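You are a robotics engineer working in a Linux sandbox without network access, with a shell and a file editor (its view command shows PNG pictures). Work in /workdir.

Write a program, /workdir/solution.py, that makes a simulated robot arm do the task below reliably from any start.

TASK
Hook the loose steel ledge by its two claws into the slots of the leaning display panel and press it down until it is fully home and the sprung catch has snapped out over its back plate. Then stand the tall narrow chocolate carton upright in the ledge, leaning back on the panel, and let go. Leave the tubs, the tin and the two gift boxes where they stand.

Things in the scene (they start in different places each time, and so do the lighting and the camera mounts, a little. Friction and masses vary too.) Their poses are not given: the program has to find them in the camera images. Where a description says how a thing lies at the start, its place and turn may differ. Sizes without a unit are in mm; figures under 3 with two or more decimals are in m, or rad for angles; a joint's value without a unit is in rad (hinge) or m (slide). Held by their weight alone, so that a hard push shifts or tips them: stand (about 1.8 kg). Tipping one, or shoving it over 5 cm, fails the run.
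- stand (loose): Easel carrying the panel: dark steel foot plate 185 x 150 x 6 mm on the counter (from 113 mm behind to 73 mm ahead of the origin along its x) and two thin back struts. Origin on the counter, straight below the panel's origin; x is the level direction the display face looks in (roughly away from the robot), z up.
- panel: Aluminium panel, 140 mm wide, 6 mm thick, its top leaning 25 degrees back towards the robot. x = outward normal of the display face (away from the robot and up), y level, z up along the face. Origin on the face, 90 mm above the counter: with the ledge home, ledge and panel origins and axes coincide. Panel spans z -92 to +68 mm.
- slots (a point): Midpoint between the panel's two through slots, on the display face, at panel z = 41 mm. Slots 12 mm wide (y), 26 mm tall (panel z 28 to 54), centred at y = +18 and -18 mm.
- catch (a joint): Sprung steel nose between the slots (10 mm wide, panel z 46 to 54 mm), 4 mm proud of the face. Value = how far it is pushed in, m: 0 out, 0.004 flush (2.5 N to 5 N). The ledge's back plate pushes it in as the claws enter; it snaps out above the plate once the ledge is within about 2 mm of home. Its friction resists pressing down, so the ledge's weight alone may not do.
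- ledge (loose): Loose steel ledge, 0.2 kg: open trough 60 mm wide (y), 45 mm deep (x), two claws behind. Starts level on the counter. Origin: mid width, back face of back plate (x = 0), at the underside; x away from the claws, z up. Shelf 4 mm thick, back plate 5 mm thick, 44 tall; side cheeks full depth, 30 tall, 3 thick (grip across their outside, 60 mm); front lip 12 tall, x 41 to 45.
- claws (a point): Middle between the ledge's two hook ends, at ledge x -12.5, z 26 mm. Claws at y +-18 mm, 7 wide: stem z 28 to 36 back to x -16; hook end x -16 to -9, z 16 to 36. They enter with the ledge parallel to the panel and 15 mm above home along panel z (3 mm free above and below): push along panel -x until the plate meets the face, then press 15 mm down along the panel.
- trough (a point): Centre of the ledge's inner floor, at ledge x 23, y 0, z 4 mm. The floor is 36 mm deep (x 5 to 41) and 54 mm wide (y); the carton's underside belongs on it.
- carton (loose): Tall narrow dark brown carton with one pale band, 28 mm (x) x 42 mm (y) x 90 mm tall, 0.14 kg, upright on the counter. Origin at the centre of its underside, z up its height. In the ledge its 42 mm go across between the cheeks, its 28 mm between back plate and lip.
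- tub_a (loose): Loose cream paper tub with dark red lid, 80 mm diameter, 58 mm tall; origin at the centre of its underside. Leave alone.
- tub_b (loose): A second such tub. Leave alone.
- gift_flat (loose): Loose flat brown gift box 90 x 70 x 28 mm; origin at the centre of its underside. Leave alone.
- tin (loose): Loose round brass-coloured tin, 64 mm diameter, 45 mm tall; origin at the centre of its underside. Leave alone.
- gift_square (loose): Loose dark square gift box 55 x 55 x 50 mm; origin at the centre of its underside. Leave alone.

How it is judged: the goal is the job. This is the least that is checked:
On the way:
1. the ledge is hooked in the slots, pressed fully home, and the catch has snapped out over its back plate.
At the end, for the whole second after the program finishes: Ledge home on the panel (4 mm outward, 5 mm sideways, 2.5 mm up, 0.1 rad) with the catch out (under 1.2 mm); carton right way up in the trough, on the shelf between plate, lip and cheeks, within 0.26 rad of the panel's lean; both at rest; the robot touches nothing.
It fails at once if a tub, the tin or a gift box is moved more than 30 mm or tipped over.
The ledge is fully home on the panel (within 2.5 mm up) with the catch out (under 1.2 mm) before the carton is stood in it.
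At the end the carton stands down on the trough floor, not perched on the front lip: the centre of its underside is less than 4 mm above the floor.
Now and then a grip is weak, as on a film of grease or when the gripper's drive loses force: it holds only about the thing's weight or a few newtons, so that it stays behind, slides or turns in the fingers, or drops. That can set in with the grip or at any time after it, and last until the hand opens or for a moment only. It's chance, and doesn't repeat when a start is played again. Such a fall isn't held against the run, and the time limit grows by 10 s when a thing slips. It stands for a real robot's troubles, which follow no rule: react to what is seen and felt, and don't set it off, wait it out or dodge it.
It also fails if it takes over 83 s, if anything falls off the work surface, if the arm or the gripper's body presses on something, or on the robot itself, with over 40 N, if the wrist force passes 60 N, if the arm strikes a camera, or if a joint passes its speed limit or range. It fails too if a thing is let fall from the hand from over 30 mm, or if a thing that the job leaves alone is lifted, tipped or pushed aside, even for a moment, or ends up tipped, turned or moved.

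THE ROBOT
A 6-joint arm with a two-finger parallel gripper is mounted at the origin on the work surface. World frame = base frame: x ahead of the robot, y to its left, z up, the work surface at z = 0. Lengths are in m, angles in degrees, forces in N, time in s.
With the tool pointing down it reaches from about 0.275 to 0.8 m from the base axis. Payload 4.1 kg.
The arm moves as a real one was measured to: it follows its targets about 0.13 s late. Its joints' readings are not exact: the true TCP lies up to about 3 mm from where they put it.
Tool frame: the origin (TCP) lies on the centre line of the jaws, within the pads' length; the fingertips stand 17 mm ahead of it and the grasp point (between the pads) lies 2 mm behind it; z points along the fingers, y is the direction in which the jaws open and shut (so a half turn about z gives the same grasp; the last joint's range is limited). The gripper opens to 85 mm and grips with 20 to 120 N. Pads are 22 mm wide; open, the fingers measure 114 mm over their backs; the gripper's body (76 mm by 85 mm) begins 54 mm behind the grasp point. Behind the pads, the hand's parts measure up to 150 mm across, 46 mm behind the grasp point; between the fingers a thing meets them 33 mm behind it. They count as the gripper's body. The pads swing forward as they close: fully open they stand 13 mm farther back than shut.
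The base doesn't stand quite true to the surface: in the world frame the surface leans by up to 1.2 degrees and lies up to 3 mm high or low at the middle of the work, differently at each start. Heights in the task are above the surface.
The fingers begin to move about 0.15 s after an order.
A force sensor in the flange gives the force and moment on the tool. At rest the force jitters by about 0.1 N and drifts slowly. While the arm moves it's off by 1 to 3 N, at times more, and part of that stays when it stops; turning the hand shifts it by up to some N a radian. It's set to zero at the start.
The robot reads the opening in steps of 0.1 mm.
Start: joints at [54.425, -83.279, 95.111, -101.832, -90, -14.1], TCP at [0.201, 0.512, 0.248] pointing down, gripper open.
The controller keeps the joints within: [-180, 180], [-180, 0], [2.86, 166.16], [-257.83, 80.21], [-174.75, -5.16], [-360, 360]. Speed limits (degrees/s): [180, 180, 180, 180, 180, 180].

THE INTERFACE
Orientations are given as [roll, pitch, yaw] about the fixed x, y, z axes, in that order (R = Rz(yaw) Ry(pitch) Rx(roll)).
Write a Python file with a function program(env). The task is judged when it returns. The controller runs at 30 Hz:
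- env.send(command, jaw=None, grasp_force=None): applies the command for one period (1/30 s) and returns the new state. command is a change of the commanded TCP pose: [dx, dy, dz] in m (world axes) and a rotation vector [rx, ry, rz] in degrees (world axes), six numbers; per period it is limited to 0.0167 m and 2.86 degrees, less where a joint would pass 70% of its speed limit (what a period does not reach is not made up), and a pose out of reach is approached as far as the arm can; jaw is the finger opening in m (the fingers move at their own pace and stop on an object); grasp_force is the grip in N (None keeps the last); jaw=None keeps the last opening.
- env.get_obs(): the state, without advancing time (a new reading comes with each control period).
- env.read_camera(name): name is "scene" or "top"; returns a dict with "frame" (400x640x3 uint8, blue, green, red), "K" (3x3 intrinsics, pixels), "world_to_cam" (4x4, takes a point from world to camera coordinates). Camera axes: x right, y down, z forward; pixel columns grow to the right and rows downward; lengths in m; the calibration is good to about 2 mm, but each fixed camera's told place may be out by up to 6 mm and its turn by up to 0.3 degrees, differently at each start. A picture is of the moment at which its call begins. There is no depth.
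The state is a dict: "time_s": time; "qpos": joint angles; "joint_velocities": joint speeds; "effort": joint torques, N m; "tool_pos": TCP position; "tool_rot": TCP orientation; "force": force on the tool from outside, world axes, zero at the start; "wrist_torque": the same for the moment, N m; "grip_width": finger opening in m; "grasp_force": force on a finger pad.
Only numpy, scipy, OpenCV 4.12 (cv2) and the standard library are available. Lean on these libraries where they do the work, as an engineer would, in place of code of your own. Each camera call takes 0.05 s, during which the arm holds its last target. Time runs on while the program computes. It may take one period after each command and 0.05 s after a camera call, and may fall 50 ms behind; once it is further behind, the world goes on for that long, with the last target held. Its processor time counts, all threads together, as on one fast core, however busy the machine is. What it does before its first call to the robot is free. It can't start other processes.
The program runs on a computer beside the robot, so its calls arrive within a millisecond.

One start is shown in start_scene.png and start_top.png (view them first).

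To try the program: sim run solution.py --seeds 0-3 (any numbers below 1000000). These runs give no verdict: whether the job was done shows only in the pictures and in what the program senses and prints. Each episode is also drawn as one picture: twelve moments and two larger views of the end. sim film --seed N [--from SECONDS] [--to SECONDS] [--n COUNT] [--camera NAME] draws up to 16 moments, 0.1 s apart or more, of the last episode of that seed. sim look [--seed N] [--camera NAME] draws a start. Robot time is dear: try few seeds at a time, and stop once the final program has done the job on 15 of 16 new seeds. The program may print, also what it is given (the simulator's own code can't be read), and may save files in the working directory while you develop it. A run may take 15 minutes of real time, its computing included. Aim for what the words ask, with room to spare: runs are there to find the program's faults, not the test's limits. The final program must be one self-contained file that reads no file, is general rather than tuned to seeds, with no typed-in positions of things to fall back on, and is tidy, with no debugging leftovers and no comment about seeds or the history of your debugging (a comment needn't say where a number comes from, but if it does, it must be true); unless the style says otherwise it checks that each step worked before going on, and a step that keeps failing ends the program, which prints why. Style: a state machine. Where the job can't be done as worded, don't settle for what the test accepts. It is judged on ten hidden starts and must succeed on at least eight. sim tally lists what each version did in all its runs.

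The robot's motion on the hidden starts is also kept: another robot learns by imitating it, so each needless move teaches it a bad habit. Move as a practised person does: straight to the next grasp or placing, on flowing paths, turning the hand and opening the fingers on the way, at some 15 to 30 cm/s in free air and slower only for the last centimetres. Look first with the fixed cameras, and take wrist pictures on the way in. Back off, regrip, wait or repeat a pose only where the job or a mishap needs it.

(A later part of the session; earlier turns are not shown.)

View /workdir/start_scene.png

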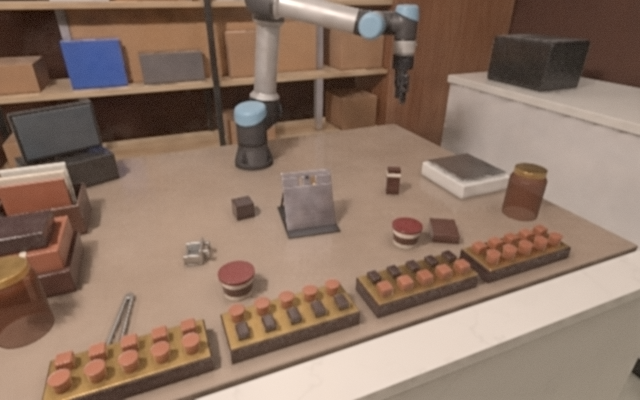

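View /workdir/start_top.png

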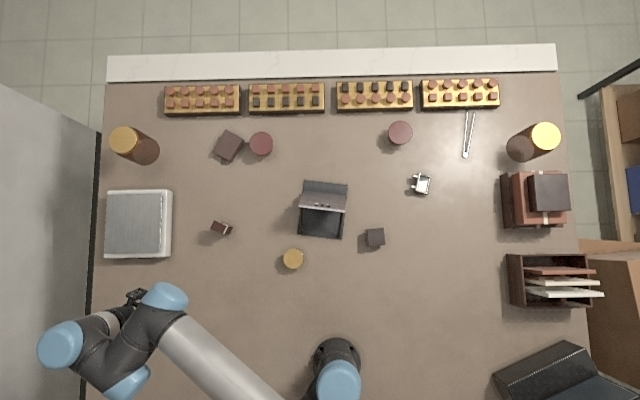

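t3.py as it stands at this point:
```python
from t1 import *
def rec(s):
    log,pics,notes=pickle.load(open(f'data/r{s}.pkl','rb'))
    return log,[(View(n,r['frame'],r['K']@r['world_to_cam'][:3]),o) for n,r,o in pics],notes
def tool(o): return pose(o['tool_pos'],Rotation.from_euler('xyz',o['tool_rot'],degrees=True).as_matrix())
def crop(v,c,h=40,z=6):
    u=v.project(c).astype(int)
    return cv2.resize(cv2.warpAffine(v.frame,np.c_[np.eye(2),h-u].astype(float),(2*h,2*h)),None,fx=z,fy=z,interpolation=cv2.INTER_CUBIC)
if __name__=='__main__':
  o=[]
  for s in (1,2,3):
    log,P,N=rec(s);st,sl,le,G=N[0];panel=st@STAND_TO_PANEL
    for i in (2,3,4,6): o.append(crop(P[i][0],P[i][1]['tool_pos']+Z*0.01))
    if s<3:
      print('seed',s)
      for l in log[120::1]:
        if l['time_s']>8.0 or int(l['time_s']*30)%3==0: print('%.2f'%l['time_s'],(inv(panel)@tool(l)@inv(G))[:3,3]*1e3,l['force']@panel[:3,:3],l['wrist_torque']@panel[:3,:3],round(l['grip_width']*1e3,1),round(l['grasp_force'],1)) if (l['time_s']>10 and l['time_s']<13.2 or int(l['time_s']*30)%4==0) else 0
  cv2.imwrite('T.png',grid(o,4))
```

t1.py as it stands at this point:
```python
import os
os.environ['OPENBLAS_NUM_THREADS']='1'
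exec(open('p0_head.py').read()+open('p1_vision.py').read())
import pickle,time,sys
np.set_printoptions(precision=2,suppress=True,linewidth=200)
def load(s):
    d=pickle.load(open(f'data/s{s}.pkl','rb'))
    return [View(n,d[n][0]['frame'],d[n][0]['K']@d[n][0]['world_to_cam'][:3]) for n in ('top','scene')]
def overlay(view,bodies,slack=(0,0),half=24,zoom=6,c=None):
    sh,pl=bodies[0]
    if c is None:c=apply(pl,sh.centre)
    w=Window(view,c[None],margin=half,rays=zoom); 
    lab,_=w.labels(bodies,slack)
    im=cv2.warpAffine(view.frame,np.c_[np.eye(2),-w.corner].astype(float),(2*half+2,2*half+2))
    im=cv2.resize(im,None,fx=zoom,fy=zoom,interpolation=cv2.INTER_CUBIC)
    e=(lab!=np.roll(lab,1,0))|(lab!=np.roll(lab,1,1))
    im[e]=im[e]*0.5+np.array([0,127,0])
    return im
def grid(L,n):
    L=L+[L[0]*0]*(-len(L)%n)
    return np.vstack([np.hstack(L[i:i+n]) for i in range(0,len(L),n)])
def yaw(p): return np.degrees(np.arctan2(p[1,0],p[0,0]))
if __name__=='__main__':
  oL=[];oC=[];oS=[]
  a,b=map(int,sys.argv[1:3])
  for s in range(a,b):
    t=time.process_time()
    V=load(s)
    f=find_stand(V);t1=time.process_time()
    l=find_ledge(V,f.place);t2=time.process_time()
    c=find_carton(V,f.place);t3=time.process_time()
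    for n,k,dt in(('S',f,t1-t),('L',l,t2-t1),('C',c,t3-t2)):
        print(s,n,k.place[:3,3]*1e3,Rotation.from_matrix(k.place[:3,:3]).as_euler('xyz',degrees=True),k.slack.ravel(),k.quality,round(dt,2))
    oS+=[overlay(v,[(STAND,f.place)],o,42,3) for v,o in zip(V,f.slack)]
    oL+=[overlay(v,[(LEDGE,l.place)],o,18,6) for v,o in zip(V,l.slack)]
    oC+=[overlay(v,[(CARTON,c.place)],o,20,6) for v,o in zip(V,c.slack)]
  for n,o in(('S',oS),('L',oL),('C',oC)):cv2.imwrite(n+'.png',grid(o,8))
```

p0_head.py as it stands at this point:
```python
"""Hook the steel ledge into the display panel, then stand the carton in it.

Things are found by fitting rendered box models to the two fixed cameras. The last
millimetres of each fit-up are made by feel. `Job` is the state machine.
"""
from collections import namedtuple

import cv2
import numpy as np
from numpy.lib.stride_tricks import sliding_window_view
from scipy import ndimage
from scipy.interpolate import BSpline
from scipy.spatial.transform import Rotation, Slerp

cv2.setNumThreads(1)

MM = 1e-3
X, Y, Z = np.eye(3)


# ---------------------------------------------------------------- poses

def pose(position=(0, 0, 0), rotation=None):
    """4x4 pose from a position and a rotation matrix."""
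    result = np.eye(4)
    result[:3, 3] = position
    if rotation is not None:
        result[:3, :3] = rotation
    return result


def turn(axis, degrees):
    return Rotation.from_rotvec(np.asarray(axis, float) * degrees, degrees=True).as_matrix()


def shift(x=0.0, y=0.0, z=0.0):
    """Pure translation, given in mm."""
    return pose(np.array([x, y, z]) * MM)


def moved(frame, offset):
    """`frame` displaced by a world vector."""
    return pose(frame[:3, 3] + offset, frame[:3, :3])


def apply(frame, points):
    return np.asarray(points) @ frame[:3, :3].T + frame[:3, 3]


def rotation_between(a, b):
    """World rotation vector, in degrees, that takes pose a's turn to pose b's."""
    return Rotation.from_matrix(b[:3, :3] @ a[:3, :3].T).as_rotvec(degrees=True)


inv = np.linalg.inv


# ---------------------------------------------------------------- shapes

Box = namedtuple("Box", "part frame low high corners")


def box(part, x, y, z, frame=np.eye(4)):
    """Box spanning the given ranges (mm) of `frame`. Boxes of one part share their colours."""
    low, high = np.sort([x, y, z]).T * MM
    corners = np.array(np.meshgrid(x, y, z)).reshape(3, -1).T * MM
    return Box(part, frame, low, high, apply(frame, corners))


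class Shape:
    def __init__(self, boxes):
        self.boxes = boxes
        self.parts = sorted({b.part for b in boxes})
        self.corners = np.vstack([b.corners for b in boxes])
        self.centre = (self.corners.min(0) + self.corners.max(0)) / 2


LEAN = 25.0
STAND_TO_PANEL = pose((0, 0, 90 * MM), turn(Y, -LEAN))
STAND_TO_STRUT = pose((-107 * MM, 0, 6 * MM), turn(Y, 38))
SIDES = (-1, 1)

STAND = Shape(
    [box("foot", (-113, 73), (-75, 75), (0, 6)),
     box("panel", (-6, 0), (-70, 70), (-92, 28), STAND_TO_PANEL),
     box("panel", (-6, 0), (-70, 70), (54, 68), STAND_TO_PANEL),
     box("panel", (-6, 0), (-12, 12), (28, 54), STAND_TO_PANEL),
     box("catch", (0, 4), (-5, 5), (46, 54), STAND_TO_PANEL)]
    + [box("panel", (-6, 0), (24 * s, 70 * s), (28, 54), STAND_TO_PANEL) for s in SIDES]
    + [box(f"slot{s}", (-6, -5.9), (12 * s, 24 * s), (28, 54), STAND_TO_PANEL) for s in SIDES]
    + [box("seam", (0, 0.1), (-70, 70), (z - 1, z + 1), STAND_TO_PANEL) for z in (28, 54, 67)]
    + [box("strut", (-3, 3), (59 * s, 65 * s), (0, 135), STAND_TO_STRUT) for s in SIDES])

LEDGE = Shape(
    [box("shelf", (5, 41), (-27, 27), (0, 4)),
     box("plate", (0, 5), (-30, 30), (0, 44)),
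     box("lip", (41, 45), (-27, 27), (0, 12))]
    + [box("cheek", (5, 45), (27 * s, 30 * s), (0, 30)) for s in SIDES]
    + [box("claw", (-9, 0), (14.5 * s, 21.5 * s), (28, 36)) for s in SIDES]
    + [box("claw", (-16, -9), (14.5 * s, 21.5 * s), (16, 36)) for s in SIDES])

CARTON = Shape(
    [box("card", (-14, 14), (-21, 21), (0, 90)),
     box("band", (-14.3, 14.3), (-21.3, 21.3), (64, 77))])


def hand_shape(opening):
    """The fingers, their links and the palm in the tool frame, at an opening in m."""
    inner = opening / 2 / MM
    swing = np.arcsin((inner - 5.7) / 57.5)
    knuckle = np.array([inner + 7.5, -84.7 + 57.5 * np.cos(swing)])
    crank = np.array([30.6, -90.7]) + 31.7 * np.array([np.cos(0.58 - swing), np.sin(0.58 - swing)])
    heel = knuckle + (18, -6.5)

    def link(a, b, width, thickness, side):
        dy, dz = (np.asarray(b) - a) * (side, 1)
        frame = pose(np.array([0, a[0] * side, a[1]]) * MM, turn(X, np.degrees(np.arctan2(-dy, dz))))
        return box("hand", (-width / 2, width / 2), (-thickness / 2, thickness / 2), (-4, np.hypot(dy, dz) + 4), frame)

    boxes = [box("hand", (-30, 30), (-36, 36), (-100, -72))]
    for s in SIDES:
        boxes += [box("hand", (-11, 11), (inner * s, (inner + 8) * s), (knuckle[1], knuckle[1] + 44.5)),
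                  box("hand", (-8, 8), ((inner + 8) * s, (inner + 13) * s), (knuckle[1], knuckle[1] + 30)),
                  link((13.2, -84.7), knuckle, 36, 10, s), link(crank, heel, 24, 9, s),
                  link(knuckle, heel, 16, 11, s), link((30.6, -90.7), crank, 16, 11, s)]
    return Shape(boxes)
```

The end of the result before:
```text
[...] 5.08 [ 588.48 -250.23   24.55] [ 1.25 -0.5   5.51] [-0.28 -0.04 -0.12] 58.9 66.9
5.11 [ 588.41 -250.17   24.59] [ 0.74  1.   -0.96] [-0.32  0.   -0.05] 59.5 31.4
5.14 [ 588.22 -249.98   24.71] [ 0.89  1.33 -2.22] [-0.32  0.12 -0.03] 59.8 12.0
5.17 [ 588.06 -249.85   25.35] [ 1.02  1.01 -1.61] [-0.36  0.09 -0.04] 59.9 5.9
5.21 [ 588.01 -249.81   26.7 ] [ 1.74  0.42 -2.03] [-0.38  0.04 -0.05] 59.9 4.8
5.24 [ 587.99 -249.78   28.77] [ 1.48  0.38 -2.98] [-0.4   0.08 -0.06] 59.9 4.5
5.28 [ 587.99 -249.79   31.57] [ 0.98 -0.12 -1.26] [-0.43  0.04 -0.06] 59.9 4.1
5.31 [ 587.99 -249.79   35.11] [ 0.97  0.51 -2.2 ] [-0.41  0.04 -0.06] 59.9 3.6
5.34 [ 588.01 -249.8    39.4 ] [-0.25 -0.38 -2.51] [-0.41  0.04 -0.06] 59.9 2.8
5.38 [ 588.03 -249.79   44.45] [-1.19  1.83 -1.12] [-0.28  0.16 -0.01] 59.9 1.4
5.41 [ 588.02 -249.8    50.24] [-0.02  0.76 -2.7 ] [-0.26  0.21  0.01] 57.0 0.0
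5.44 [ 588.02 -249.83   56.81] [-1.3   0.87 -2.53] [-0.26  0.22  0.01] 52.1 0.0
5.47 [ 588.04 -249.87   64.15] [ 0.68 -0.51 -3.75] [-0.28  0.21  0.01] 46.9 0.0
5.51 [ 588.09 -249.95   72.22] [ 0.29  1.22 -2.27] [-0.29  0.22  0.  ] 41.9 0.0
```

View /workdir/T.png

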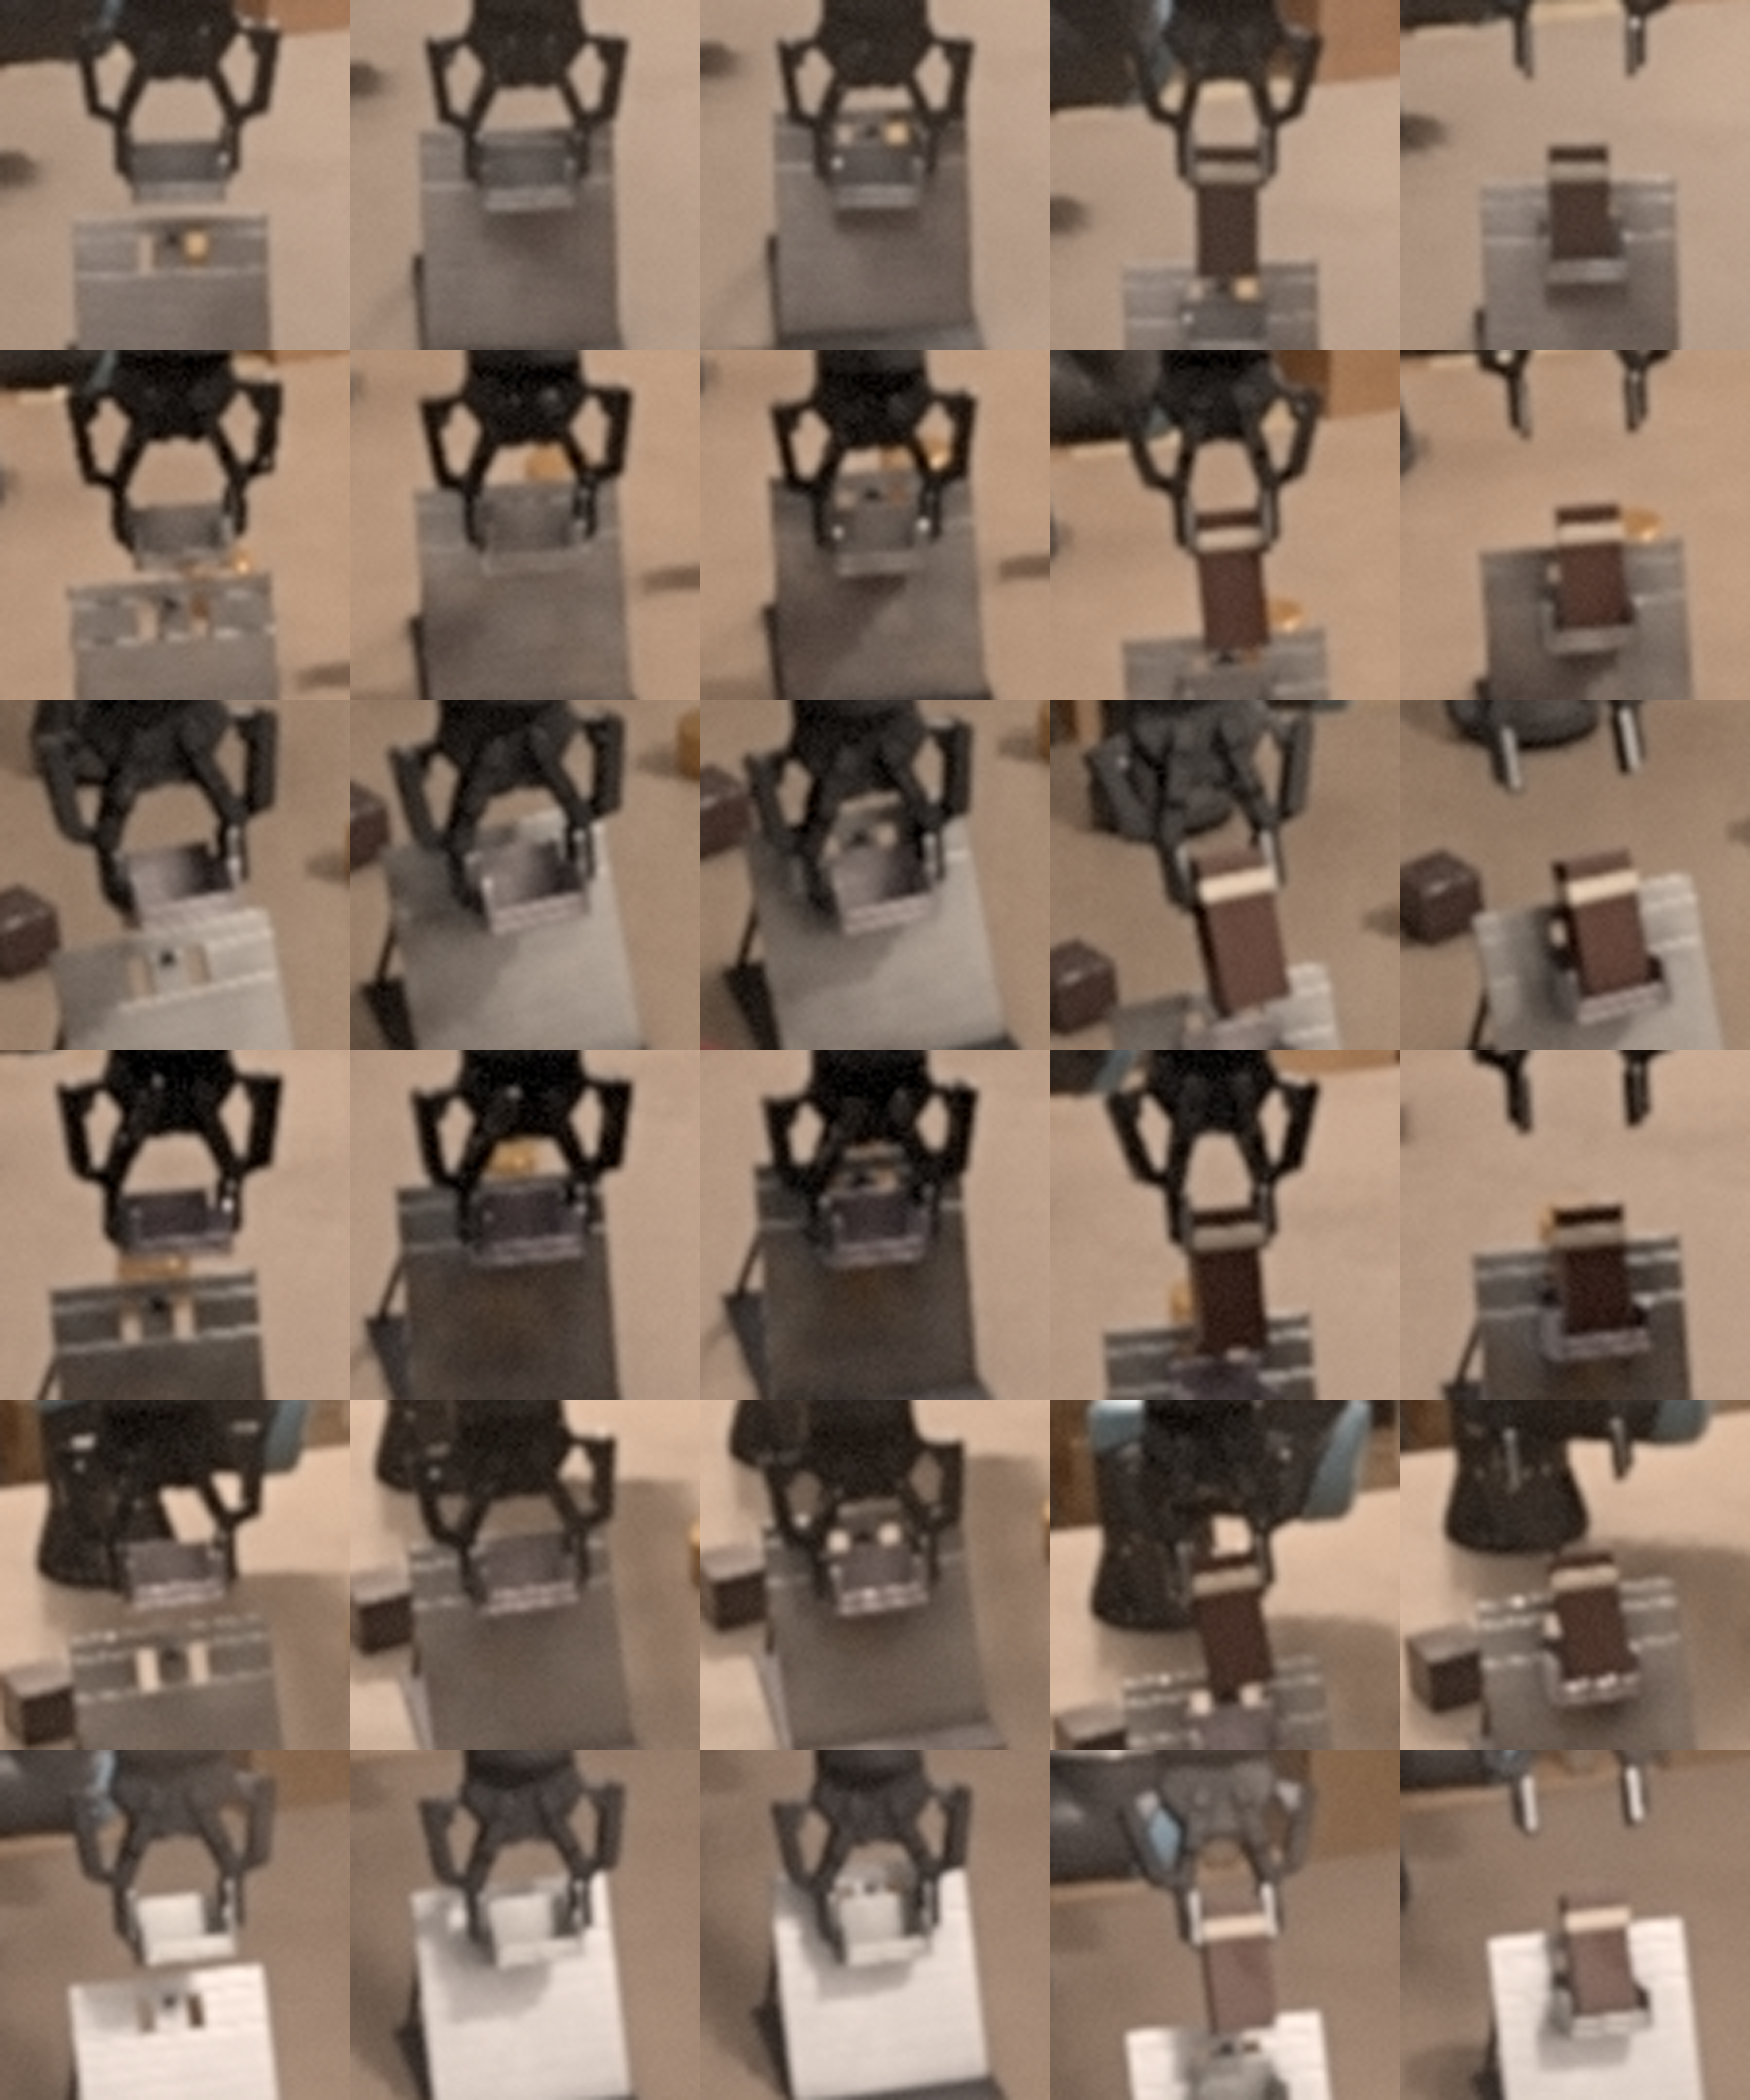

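```bash
cd /workdir; cat > t6.py <<'E'
from t3 import *
import t1
def recg(s):
    log,pics,notes=pickle.load(open(f'gt/r{s}.pkl','rb'))
    return log,[(View(n,r['frame'],r['K']@r['world_to_cam'][:3]),o) for n,r,o in pics],notes
P0=dict(pz=-68,px=19,py=26,bx=31,by=37,bz=-86,bt=-150,pad=7,tip=44.5,rib=12,ribl=30,ribw=8,iw=36,it=10,cw=24,ct=9,hw=16,ht=11,dw=16,dt=11,hy=18,hz=-6.5,cr=31.7,ca=.58,ext=4)
def hs(opening,p):
    inner = opening / 2 / MM
    swing = np.arcsin((inner - 5.7) / 57.5)
    knuckle = np.array([inner + 7.5, -84.7 + 57.5 * np.cos(swing)])
    crank = np.array([30.6, -90.7]) + p['cr'] * np.array([np.cos(p['ca'] - swing), np.sin(p['ca'] - swing)])
    heel = knuckle + (p['hy'], p['hz'])
    def link(a, b, width, thickness, side):
        dy, dz = (np.asarray(b) - a) * (side, 1)
        frame = pose(np.array([0, a[0] * side, a[1]]) * MM, turn(X, np.degrees(np.arctan2(-dy, dz))))
        return box("hand", (-width / 2, width / 2), (-thickness / 2, thickness / 2), (-p['ext'], np.hypot(dy, dz) + p['ext']), frame)
    boxes = [box("hand", (-p['px'], p['px']), (-p['py'], p['py']), (-100, p['pz'])),box("hand", (-p['bx'], p['bx']), (-p['by'], p['by']), (-110, p['bz']))]
    for s in SIDES:
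        boxes += [box("pad", (-11, 11), (inner * s, (inner + p['pad']) * s), (knuckle[1]+7, knuckle[1] + p['tip'])),
                  box("hand", (-p['ribw'], p['ribw']), ((inner + 4) * s, (inner + p['rib']) * s), (knuckle[1], knuckle[1] + p['ribl'])),
                  link((13.2, -84.7), knuckle, p['iw'], p['it'], s), link(crank, heel, p['cw'], p['ct'], s),
                  link(knuckle, heel, p['hw'], p['ht'], s), link((30.6, -90.7), crank, p['dw'], p['dt'], s)]
    return Shape(boxes)
if __name__=='__main__':
  D=[]
  for s in (0,2,3,5,7,6):
    log,P,N=recg(s);st,sl,le,G=N[0]
    for i in ((3,4) if s not in(6,3) else (4,)):
        v,ob=P[i];T=tool(ob);fl=v.flow(T[:3,3]);stv=moved(st,np.linalg.pinv(fl)@sl[1])
        H=hs(.06,P0);T0=moved(T,np.linalg.pinv(fl)@align(v,[(H,T)]))
        D.append([v,T0,G,stv])
  def refit(p):
    for d in D:
        v,T0,G,stv=d
        d[1]=refine([v],hs(.06,p),T0,np.eye(3)*0.001,np.zeros((0,3)),others=[(LEDGE,T0@inv(G)),(STAND,stv)],slack=[(0,0)],rounds=3).place
  def cost(p):
    H=hs(.06,p);c=0
    for (v,T0,G,stv),w in zip(D,W):
        lab,f=w.labels([(H,T0),(LEDGE,T0@inv(G)),(STAND,stv)]);A=w.layers(lab,f[-1]).reshape(-1,f[-1]-1);b=w.observed().reshape(-1,3)
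        r=b-A@np.linalg.solve(A.T@A+RIDGE*np.eye(A.shape[1]),A.T@b);c+=np.log1p((r**2).sum(1)/100).mean()
    return c
  p=dict(P0)
  for it,stp in enumerate((2,2,1,1)):
    refit(p);W=[Window(d[0],apply(d[1],hs(.06,P0).corners),margin=2) for d in D];c=cost(p)
    for k in p:
        if k=='bt':continue
        for sg in (1,-1):
            ok=False
            while 1:
                q=dict(p);q[k]+=sg*stp*(0.02 if k=='ca' else 1);cq=cost(q)
                if cq<c-2e-3:p,c,ok=q,cq,True
                else:break
            if ok:break
    print(c,p,flush=True)
  cv2.imwrite('T.png',grid([overlay(v,[(hs(.06,p),T0)],(0,0),42,5,c=T0[:3,3]+Z*0.04) for v,T0,G,stv in D],5))
E
time python3 t6.py
```

View /workdir/T.png

```text
8.618474039023836 {'pz': -62, 'px': 21, 'py': 28, 'bx': 23, 'by': 33, 'bz': -80, 'bt': -150, 'pad': 5, 'tip': 40.5, 'rib': 12, 'ribl': 34, 'ribw': 6, 'iw': 22, 'it': 10, 'cw': 22, 'ct': 9, 'hw': 2, 'ht': 9, 'dw': 6, 'dt': 11, 'hy': 16, 'hz': -6.5, 'cr': 31.7, 'ca': 0.62, 'ext': 4}
8.352298828433856 {'pz': -62, 'px': 19, 'py': 28, 'bx': 23, 'by': 33, 'bz': -80, 'bt': -150, 'pad': 5, 'tip': 40.5, 'rib': 12, 'ribl': 34, 'ribw': 6, 'iw': 22, 'it': 10, 'cw': 22, 'ct': 9, 'hw': 6, 'ht': 9, 'dw': 6, 'dt': 11, 'hy': 18, 'hz': -8.5, 'cr': 31.7, 'ca': 0.62, 'ext': 4}
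8.218062369983754 {'pz': -61, 'px': 16, 'py': 28, 'bx': 23, 'by': 33, 'bz': -79, 'bt': -150, 'pad': 6, 'tip': 39.5, 'rib': 12, 'ribl': 34, 'ribw': 6, 'iw': 22, 'it': 10, 'cw': 22, 'ct': 9, 'hw': 8, 'ht': 9, 'dw': 5, 'dt': 11, 'hy': 18, 'hz': -8.5, 'cr': 31.7, 'ca': 0.62, 'ext': 4}
8.218491403634474 {'pz': -61, 'px': 16, 'py': 28, 'bx': 23, 'by': 33, 'bz': -79, 'bt': -150, 'pad': 6, 'tip': 39.5, 'rib': 12, 'ribl': 34, 'ribw': 6, 'iw': 22, 'it': 10, 'cw': 22, 'ct': 9, 'hw': 8, 'ht': 9, 'dw': 5, 'dt': 11, 'hy': 18, 'hz': -8.5, 'cr': 31.7, 'ca': 0.64, 'ext': 4}

real	0m10.345s
user	0m10.103s
sys	0m0.120s
```

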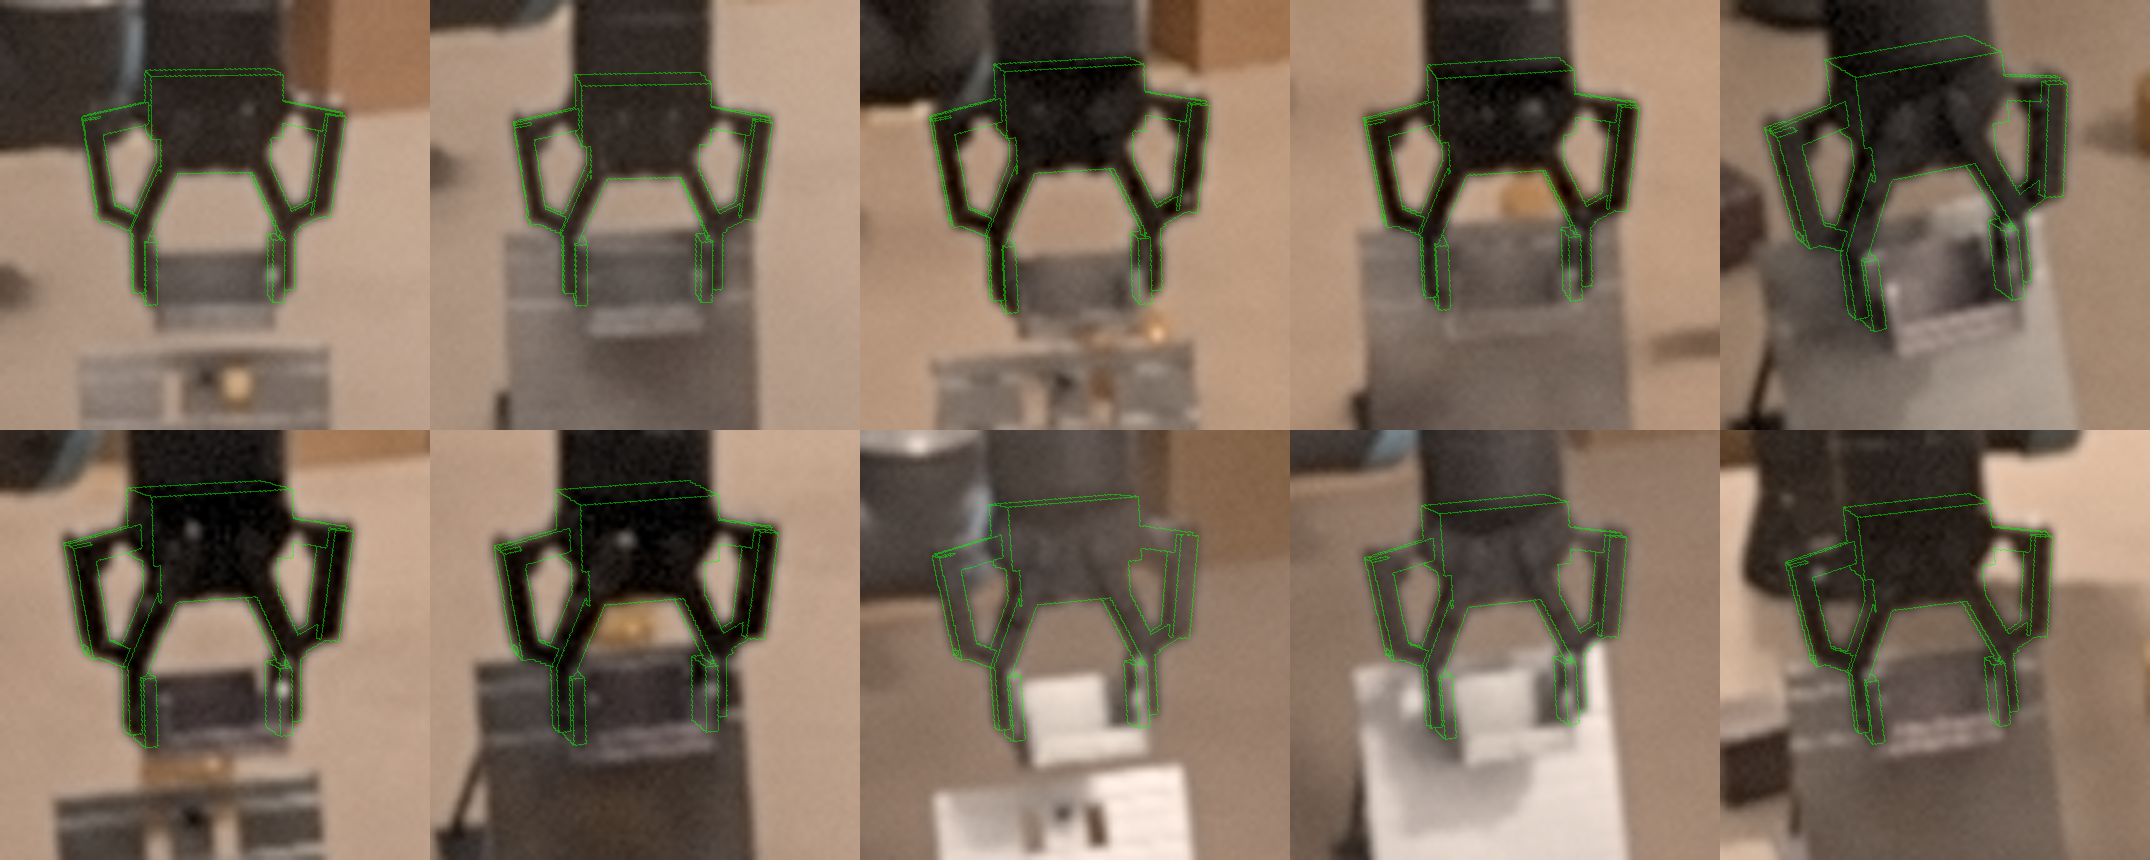

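```bash
cd /workdir; python3 - <<'E'
s=open('p0_head.py').read()
a=s.index('def hand_shape')
s=s[:a]+'''def hand_shape(opening):
    """The pads, their links and the palm in the tool frame, at an opening in m."""
    inner = opening / 2 / MM
    swing = np.arcsin((inner - 5.7) / 57.5)
    knuckle = np.array([inner + 7.5, -84.7 + 57.5 * np.cos(swing)])
    crank = np.array([30.6, -90.7]) + 31.7 * np.array([np.cos(0.63 - swing), np.sin(0.63 - swing)])
    heel = knuckle + (18, -8.5)

    def link(a, b, width, thickness, side):
        dy, dz = (np.asarray(b) - a) * (side, 1)
        frame = pose(np.array([0, a[0] * side, a[1]]) * MM, turn(X, np.degrees(np.arctan2(-dy, dz))))
        return box("links", (-width / 2, width / 2), (-thickness / 2, thickness / 2),
                   (-4, np.hypot(dy, dz) + 4), frame)

    boxes = [box("links", (-16, 16), (-28, 28), (-100, -61)), box("links", (-23, 23), (-33, 33), (-110, -79))]
    for s in SIDES:
        boxes += [box("pad", (-11, 11), (inner * s, (inner + 6) * s), knuckle[1] + np.array([7, 41])),
                  box("links", (-6, 6), ((inner + 4) * s, (inner + 12) * s), knuckle[1] + np.array([0, 34])),
                  link((13.2, -84.7), knuckle, 22, 10, s), link(crank, heel, 22, 9, s),
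                  link(knuckle, heel, 8, 9, s), link((30.6, -90.7), crank, 6, 11, s)]
    return Shape(boxes)


'''
open('p0_head.py','w').write(s)
E
cat > t7.py <<'E'
from t6 import *
L2=Shape(LEDGE.boxes+[box("seam",(45,45.1),(-30,30),(z-1,z+1)) for z in (3,11)])
o=[]
for s in (0,2,3,5,6,7):
    log,P,N=recg(s);st,sl,le,G=N[0];panel=st@STAND_TO_PANEL;hm=N[1]
    print(s,'truth',hm)
    f=find_stand([P[0][0],P[1][0]])
    for i in (3,4,5):
      v,ob=P[i];T=tool(ob);H=hand_shape(0.06)
      fl=v.flow(panel[:3,3]);stv=moved(st,np.linalg.pinv(fl)@sl[1])
      T0=moved(T,np.linalg.pinv(fl)@align(v,[(H,T)]))
      h=refine([v],H,T0,np.eye(3)*0.01,np.zeros((0,3)),others=[(LEDGE,T0@inv(G)),(STAND,stv)],slack=[(0,0)])
      L0=h.place@inv(G);line=f'   {i} cam {v.project(h.place[:3,3])-v.project(T[:3,3])} q{h.quality}'
      for Ls in (LEDGE,L2):
        l=refine([v],Ls,L0,L0[:3,:3]@np.diag([1,.05,3])*MM,np.zeros((0,3)),others=[(H,h.place),(STAND,stv)],slack=[(0,0)])
        # ledge if tool were at true home, in seen panel frame
        d=(panel@shift(*hm)@G)[:3,3]-T[:3,3]
        p=(inv(stv@STAND_TO_PANEL)@apply(moved(l.place,d),[0,0,0.026]).tolist().__add__([1]))[:3]*1e3-[0,0,26]
        ray=(inv(stv@STAND_TO_PANEL)@np.r_[v.eye,1])[:3]-[0,0,0.04];ray/=ray[0]
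        line+=f' | inhand {(inv(L0)@l.place)[:3,3]*1e3} q{l.quality} depth {p[0]:.1f} err {(p-ray*p[0])[1:]}'
      print(line,round(ray[1],2))
E
python3 t7.py
```

```text
0 truth [-2.45  0.82  1.73]
   3 cam [-0.93 -2.29] q[0.71] | inhand [ 1.07  0.03 -2.57] q[0.77] depth -1.4 err [-0.41 -1.2 ] | inhand [ 1.64  0.04 -2.94] q[0.79] depth -0.8 err [-0.34 -1.57] -0.09
   4 cam [-0.86 -2.28] q[0.78] | inhand [-0.74 -0.02 -1.59] q[0.7] depth -3.2 err [-0.5  -0.13] | inhand [-0.8  -0.02 -2.31] q[0.74] depth -3.3 err [-0.51 -0.84] -0.09
   5 cam [-0.8  -2.23] q[0.76] | inhand [ 0.95  0.02 -1.97] q[0.72] depth -1.5 err [-0.18 -0.55] | inhand [ 0.71  0.02 -2.07] q[0.74] depth -1.8 err [-0.21 -0.65] -0.09
2 truth [-5.73 -0.13  5.08]
   3 cam [-0.07  1.06] q[0.75] | inhand [ 1.81  0.03 -3.1 ] q[0.61] depth -3.6 err [-0.77 -1.96] | inhand [ 1.69  0.03 -3.39] q[0.6] depth -3.7 err [-0.79 -2.25] -0.12
   4 cam [-0.01  1.01] q[0.79] | inhand [0.71 0.01 0.38] q[0.55] depth -4.7 err [-0.74  1.63] | inhand [0.83 0.02 0.59] q[0.54] depth -4.6 err [-0.72  1.84] -0.12
   5 cam [0.01 1.  ] q[0.77] | inhand [ 0.67  0.01 -1.34] q[0.54] depth -4.7 err [-0.69 -0.15] | inhand [ 1.18  0.02 -1.42] q[0.55] depth -4.2 err [-0.62 -0.26] -0.12
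3 truth [-2.82  4.47  2.21]
   3 cam [-0.9   2.08] q[0.54] | inhand [1.64 0.01 2.34] q[0.56] depth -1.6 err [0.38 1.24] | inhand [2.19 0.02 1.7 ] q[0.56] depth -1.1 err [0.53 0.53] -0.28
   4 cam [-0.92  1.94] q[0.6] | inhand [1.04 0.01 1.05] q[0.5] depth -2.2 err [0.17 0.28] | inhand [0.87 0.01 1.23] q[0.49] depth -2.4 err [0.13 0.48] -0.28
   5 cam [-0.91  1.47] q[0.53] | inhand [-0.22 -0.    0.  ] q[0.67] depth -3.7 err [-0.04  0.29] | inhand [-0.28 -0.    0.02] q[0.67] depth -3.8 err [-0.05  0.32] -0.28
5 truth [-2.45  4.13 -2.88]
   3 cam [-1.45  0.58] q[0.73] | inhand [-0.86 -0.01  2.59] q[0.43] depth -4.1 err [ 0.42 -0.48] | inhand [-0.76 -0.01  2.7 ] q[0.46] depth -4.0 err [ 0.45 -0.37] -0.27
   4 cam [-1.57  0.71] q[0.73] | inhand [1.94 0.02 5.28] q[0.44] depth -1.4 err [0.84 1.68] | inhand [2.62 0.02 4.47] q[0.36] depth -0.7 err [1.03 0.81] -0.27
   5 cam [-1.62  0.62] q[0.68] | inhand [1.96 0.02 4.59] q[0.58] depth -1.4 err [0.64 1.14] | inhand [3.42 0.03 3.73] q[0.5] depth 0.1 err [1.04 0.18] -0.27
6 truth [ 3.09  3.32 -1.38]
   3 cam [-0.83  1.13] q[0.28] | inhand [-1.27 -0.02  4.22] q[0.34] depth 1.5 err [ 0.52 -0.59] | inhand [-0.69 -0.01  4.03] q[0.34] depth 2.0 err [ 0.63 -0.78] -0.17
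   4 cam [-0.96  1.14] q[0.53] | inhand [0.21 0.   6.59] q[0.62] depth 2.9 err [0.35 1.76] | inhand [-1.22 -0.02  6.15] q[0.72] depth 1.5 err [0.09 1.34] -0.17
   5 cam [-0.99  1.06] q[0.62] | inhand [-1.54 -0.02  5.14] q[0.73] depth 1.1 err [-0.08  0.49] | inhand [-1.63 -0.02  5.23] q[0.78] depth 1.0 err [-0.1   0.58] -0.17
7 truth [-0.48  0.74  2.19]
   3 cam [ 0.2  -0.12] q[0.55] | inhand [-0.44 -0.    0.61] q[0.7] depth -1.2 err [-1.32  0.59] | inhand [-0.79 -0.01  0.67] q[0.7] depth -1.5 err [-1.41  0.64] -0.22
   4 cam [ 0.08 -0.18] q[0.71] | inhand [-5.95 -0.06  0.6 ] q[0.49] depth -6.8 err [-2.9   0.77] | inhand [-4.8  -0.05  1.05] q[0.5] depth -5.6 err [-2.63  1.21] -0.22
   5 cam [ 0.12 -0.49] q[0.64] | inhand [-8.42 -0.09 -0.22] q[0.59] depth -9.2 err [-3.27  0.76] | inhand [-4.6  -0.05 -0.23] q[0.57] depth -5.4 err [-2.37  0.75] -0.22
```

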